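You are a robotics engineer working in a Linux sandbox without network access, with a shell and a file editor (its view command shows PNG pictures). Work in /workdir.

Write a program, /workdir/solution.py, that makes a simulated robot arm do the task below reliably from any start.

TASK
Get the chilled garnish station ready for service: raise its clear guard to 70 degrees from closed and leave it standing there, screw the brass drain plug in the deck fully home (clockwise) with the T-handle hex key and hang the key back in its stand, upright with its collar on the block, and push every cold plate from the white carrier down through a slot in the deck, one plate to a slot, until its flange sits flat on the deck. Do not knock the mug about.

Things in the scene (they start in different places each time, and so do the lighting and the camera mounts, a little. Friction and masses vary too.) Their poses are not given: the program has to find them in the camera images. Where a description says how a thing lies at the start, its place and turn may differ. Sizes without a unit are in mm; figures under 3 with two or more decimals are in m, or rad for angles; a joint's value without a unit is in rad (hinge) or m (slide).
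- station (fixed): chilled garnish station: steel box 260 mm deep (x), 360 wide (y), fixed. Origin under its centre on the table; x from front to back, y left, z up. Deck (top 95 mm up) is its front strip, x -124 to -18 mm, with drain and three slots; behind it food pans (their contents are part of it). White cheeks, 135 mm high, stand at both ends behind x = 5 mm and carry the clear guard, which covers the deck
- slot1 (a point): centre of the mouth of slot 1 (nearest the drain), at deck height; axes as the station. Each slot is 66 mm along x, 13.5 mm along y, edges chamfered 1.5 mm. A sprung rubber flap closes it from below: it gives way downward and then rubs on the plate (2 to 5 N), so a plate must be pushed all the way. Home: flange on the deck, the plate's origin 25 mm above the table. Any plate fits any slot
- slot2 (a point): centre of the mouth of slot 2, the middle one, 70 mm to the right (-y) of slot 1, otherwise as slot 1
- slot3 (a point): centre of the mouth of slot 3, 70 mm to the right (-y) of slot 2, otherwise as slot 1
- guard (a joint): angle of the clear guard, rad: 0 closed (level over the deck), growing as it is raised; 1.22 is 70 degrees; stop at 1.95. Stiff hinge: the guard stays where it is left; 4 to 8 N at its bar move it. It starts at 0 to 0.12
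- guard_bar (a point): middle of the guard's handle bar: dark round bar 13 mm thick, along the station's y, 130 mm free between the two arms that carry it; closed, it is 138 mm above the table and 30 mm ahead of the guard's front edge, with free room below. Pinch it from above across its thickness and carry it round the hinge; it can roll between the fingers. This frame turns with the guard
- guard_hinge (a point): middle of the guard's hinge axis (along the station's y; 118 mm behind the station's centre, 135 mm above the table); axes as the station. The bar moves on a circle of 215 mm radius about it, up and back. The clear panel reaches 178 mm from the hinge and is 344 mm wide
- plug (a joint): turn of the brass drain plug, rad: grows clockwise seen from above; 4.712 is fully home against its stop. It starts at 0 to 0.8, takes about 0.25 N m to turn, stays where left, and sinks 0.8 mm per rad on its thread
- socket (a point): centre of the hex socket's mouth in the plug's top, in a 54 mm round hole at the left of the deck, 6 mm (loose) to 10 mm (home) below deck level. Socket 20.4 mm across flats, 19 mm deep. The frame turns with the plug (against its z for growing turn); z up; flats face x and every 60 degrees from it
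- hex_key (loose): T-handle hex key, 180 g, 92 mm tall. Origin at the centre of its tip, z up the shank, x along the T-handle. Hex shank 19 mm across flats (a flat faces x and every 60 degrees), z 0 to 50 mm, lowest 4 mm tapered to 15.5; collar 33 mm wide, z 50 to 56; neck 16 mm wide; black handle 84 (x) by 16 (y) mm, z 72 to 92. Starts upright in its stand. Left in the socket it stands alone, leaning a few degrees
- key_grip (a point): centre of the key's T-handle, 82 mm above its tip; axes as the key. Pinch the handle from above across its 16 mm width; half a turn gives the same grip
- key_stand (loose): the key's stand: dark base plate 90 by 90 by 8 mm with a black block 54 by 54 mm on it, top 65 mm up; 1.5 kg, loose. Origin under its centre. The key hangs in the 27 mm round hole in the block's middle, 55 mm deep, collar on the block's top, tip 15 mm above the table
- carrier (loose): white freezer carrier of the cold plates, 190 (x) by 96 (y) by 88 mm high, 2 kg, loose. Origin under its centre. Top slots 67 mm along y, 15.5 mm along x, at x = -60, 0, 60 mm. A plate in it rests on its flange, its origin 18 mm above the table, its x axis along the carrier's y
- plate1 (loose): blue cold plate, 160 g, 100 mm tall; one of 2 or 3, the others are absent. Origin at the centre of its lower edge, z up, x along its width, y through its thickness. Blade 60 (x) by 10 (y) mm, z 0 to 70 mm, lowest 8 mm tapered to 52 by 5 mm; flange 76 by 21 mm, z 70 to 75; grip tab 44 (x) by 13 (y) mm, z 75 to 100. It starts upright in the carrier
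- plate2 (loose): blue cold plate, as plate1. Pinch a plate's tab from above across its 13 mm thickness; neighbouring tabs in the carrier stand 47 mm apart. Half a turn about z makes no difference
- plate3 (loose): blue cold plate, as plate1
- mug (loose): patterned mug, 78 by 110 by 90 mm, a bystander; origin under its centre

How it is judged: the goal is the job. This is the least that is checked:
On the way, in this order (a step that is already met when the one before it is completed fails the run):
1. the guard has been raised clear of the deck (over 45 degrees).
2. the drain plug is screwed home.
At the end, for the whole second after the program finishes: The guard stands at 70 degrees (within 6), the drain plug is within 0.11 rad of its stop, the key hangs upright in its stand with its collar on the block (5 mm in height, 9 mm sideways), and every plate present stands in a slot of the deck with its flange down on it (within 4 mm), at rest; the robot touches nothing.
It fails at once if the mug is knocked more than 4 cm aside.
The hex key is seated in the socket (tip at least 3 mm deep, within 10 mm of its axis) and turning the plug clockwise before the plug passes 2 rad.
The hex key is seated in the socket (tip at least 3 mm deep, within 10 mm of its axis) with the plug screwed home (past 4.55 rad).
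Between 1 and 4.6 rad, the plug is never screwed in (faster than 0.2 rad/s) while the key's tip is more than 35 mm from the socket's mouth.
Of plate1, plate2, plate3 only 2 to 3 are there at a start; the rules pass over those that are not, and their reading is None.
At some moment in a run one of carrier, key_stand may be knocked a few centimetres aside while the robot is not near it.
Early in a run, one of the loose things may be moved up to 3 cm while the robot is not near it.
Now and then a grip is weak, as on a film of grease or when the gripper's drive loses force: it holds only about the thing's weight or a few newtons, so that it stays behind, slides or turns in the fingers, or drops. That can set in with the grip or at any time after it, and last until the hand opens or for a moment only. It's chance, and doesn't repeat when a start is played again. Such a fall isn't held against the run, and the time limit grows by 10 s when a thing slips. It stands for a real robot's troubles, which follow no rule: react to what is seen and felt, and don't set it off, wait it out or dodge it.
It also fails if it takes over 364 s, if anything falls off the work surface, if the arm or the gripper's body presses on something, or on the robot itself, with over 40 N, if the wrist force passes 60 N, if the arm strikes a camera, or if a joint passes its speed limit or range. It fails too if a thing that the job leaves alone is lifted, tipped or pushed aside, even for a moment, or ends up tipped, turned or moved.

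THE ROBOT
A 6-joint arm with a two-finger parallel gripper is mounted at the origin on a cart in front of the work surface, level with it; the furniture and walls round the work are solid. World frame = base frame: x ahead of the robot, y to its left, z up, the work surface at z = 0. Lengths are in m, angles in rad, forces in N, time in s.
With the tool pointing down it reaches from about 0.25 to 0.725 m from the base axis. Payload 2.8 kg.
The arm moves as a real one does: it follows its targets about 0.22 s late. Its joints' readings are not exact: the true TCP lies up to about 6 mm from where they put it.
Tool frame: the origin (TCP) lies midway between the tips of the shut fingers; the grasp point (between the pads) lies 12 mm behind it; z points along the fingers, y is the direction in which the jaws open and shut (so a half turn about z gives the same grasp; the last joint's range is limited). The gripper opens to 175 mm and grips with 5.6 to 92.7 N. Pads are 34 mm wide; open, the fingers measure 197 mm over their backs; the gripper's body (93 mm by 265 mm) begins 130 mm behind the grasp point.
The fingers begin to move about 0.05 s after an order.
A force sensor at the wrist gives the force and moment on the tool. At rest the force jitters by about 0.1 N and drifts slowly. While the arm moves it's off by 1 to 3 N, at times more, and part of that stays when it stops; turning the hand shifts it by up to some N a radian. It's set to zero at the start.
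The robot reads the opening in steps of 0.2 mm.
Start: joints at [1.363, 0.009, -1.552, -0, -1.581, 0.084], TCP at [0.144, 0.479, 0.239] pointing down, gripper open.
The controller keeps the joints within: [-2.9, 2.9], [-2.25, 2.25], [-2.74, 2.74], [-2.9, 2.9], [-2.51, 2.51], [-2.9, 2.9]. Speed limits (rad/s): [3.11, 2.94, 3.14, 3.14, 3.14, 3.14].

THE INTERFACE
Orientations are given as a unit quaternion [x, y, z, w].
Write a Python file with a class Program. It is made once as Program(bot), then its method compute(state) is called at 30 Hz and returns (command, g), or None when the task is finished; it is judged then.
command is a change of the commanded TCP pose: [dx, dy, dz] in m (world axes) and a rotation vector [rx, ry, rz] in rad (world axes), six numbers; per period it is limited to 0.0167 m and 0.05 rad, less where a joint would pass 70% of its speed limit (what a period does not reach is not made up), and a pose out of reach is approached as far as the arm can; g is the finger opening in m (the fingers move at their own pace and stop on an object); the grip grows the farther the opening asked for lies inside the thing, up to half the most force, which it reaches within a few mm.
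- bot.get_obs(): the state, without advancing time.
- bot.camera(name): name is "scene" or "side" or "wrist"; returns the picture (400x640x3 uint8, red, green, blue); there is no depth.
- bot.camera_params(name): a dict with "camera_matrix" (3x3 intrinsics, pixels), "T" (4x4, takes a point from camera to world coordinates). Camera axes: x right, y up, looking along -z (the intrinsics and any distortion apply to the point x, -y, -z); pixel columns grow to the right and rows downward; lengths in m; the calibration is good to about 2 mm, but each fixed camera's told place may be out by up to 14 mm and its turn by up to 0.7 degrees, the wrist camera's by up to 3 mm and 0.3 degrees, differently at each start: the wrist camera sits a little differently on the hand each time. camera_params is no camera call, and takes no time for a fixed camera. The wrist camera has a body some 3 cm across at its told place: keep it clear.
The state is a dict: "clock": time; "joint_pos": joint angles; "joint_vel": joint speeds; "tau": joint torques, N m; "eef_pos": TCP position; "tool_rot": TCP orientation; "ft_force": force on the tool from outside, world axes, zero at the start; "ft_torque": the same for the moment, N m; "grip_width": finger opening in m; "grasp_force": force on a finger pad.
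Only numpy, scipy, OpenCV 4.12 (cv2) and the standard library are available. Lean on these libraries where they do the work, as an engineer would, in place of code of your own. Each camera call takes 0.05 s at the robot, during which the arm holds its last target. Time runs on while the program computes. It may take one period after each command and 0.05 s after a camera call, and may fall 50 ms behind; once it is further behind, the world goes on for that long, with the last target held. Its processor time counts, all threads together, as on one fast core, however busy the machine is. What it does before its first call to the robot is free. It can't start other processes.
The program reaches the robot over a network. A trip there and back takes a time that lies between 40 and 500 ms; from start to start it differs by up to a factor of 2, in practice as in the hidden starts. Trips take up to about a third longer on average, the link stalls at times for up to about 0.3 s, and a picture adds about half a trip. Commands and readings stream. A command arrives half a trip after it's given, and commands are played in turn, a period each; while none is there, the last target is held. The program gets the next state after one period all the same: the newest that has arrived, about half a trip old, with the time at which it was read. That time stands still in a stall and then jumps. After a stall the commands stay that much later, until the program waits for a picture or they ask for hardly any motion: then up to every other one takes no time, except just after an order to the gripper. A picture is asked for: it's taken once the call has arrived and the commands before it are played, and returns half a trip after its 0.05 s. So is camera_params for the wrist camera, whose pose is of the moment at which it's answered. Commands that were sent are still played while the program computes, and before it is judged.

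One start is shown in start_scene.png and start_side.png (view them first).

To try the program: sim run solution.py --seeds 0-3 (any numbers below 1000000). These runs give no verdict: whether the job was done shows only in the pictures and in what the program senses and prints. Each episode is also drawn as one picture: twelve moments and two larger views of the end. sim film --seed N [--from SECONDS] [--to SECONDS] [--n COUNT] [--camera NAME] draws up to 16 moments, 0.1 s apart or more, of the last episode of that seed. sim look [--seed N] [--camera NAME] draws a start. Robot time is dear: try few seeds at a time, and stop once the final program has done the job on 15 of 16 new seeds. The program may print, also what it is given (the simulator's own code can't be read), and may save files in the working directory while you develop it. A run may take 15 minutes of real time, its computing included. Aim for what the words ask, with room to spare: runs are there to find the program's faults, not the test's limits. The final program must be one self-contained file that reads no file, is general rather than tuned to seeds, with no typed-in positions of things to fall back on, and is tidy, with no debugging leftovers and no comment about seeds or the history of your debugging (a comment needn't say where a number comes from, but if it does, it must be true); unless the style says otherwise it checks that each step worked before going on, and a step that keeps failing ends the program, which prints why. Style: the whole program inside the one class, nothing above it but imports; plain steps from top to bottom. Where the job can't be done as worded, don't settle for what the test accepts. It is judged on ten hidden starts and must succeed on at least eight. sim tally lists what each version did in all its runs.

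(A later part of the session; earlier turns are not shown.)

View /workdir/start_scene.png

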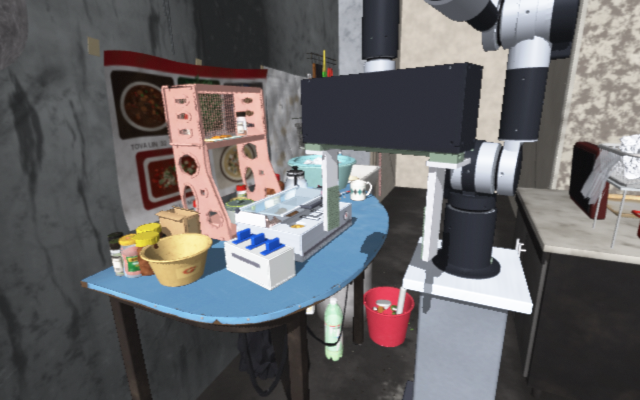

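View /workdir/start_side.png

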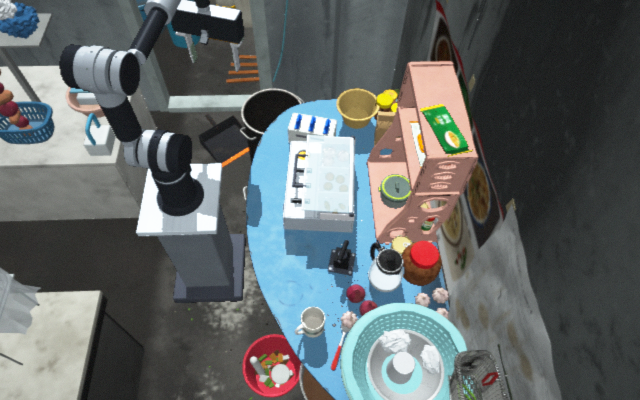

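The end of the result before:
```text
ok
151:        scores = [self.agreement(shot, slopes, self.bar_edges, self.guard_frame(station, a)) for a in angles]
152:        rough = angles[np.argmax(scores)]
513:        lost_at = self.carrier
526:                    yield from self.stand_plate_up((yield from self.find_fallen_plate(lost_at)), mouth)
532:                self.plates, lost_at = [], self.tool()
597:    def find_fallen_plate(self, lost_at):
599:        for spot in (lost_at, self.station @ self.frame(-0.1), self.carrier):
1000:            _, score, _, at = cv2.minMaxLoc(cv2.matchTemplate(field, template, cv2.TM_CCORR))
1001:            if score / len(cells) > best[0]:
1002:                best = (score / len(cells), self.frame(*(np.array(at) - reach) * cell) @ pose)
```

```bash
cd /workdir && time sim run solution.py --seeds 100-103 2>&1 | tee f1.log; sim tally | tail -2
```

```text
seed 100: ran (214.83 s, 1.88 s of it while the program computed)
  peaks (forces smoothed over 0.04 s; joint_speed as a share of its limit): {'wrist_N': 23.87, 'joint_speed': 0.5}
  printed:
    The guard stands at 69.6 degrees.
    The plug is home; it reads 4.709 rad.
    The key hangs in its stand.
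    A plate is home; its flange reads +1.0 mm from the deck.
    A plate is home; its flange reads -0.1 mm from the deck.
    The grip feels weak; closing again.
    The grip feels weak; closing again.
    A plate is home; its flange reads +0.8 mm from the deck.
    The guard stands at 69.3 degrees.
    The station is ready.
seed 101: ran (197.31 s, 1.9 s of it while the program computed)
  peaks (forces smoothed over 0.04 s; joint_speed as a share of its limit): {'wrist_N': 24.98, 'joint_speed': 0.5}
  printed:
    The guard stands at 69.7 degrees.
    The plug is home; it reads 4.712 rad.
    The key hangs in its stand.
    A plate is home; its flange reads +0.9 mm from the deck.
    A plate is home; its flange reads -0.0 mm from the deck.
    A plate is home; its flange reads +0.6 mm from the deck.
    The guard stands at 69.6 degrees.
    The station is ready.
seed 102: ran (199.12 s, 1.82 s of it while the program computed)
  peaks (forces smoothed over 0.04 s; joint_speed as a share of its limit): {'wrist_N': 26.11, 'joint_speed': 0.5}
  printed:
    The guard stands at 69.3 degrees.
    The plug is home; it reads 4.713 rad.
    The key hangs in its stand.
    A plate is home; its flange reads +2.2 mm from the deck.
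    A plate is home; its flange reads +0.7 mm from the deck.
    The grip feels weak; closing again.
    A plate is home; its flange reads +0.2 mm from the deck.
    The guard stands at 69.2 degrees.
    The station is ready.
seed 103: ran (174.95 s, 1.91 s of it while the program computed)
  peaks (forces smoothed over 0.04 s; joint_speed as a share of its limit): {'wrist_N': 24.77, 'joint_speed': 0.49}
  printed:
    The guard stands at 69.9 degrees.
    The plug is home; it reads 4.711 rad.
    The key hangs in its stand.
    A plate is home; its flange reads +0.2 mm from the deck.
    A plate is home; its flange reads -0.5 mm from the deck.
    The guard stands at 70.2 degrees.
    The station is ready.
seed 100 drawn, picture: /workdir/pics/film_32_100.png
seed 101 drawn, picture: /workdir/pics/film_32_101.png
seed 102 drawn, picture: /workdir/pics/film_32_102.png
seed 103 drawn, picture: /workdir/pics/film_32_103.png
4 run
version 9, devf.py: 4 runs, on seeds 1-2,4,8; peak wrist force 25 N, highest fall 125 mm, largest shift of a thing to be left alone 0 mm
version 10, solution.py as it stands: 4 runs, on seeds 100-103; peak wrist force 26 N, highest fall 0 mm, largest shift of a thing to be left alone 30 mm

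real	10m0.599s
user	0m0.088s
sys	0m0.011s
```

View /workdir/pics/film_32_100.png

View /workdir/pics/film_32_101.png

View /workdir/pics/film_32_102.png

View /workdir/pics/film_32_103.png

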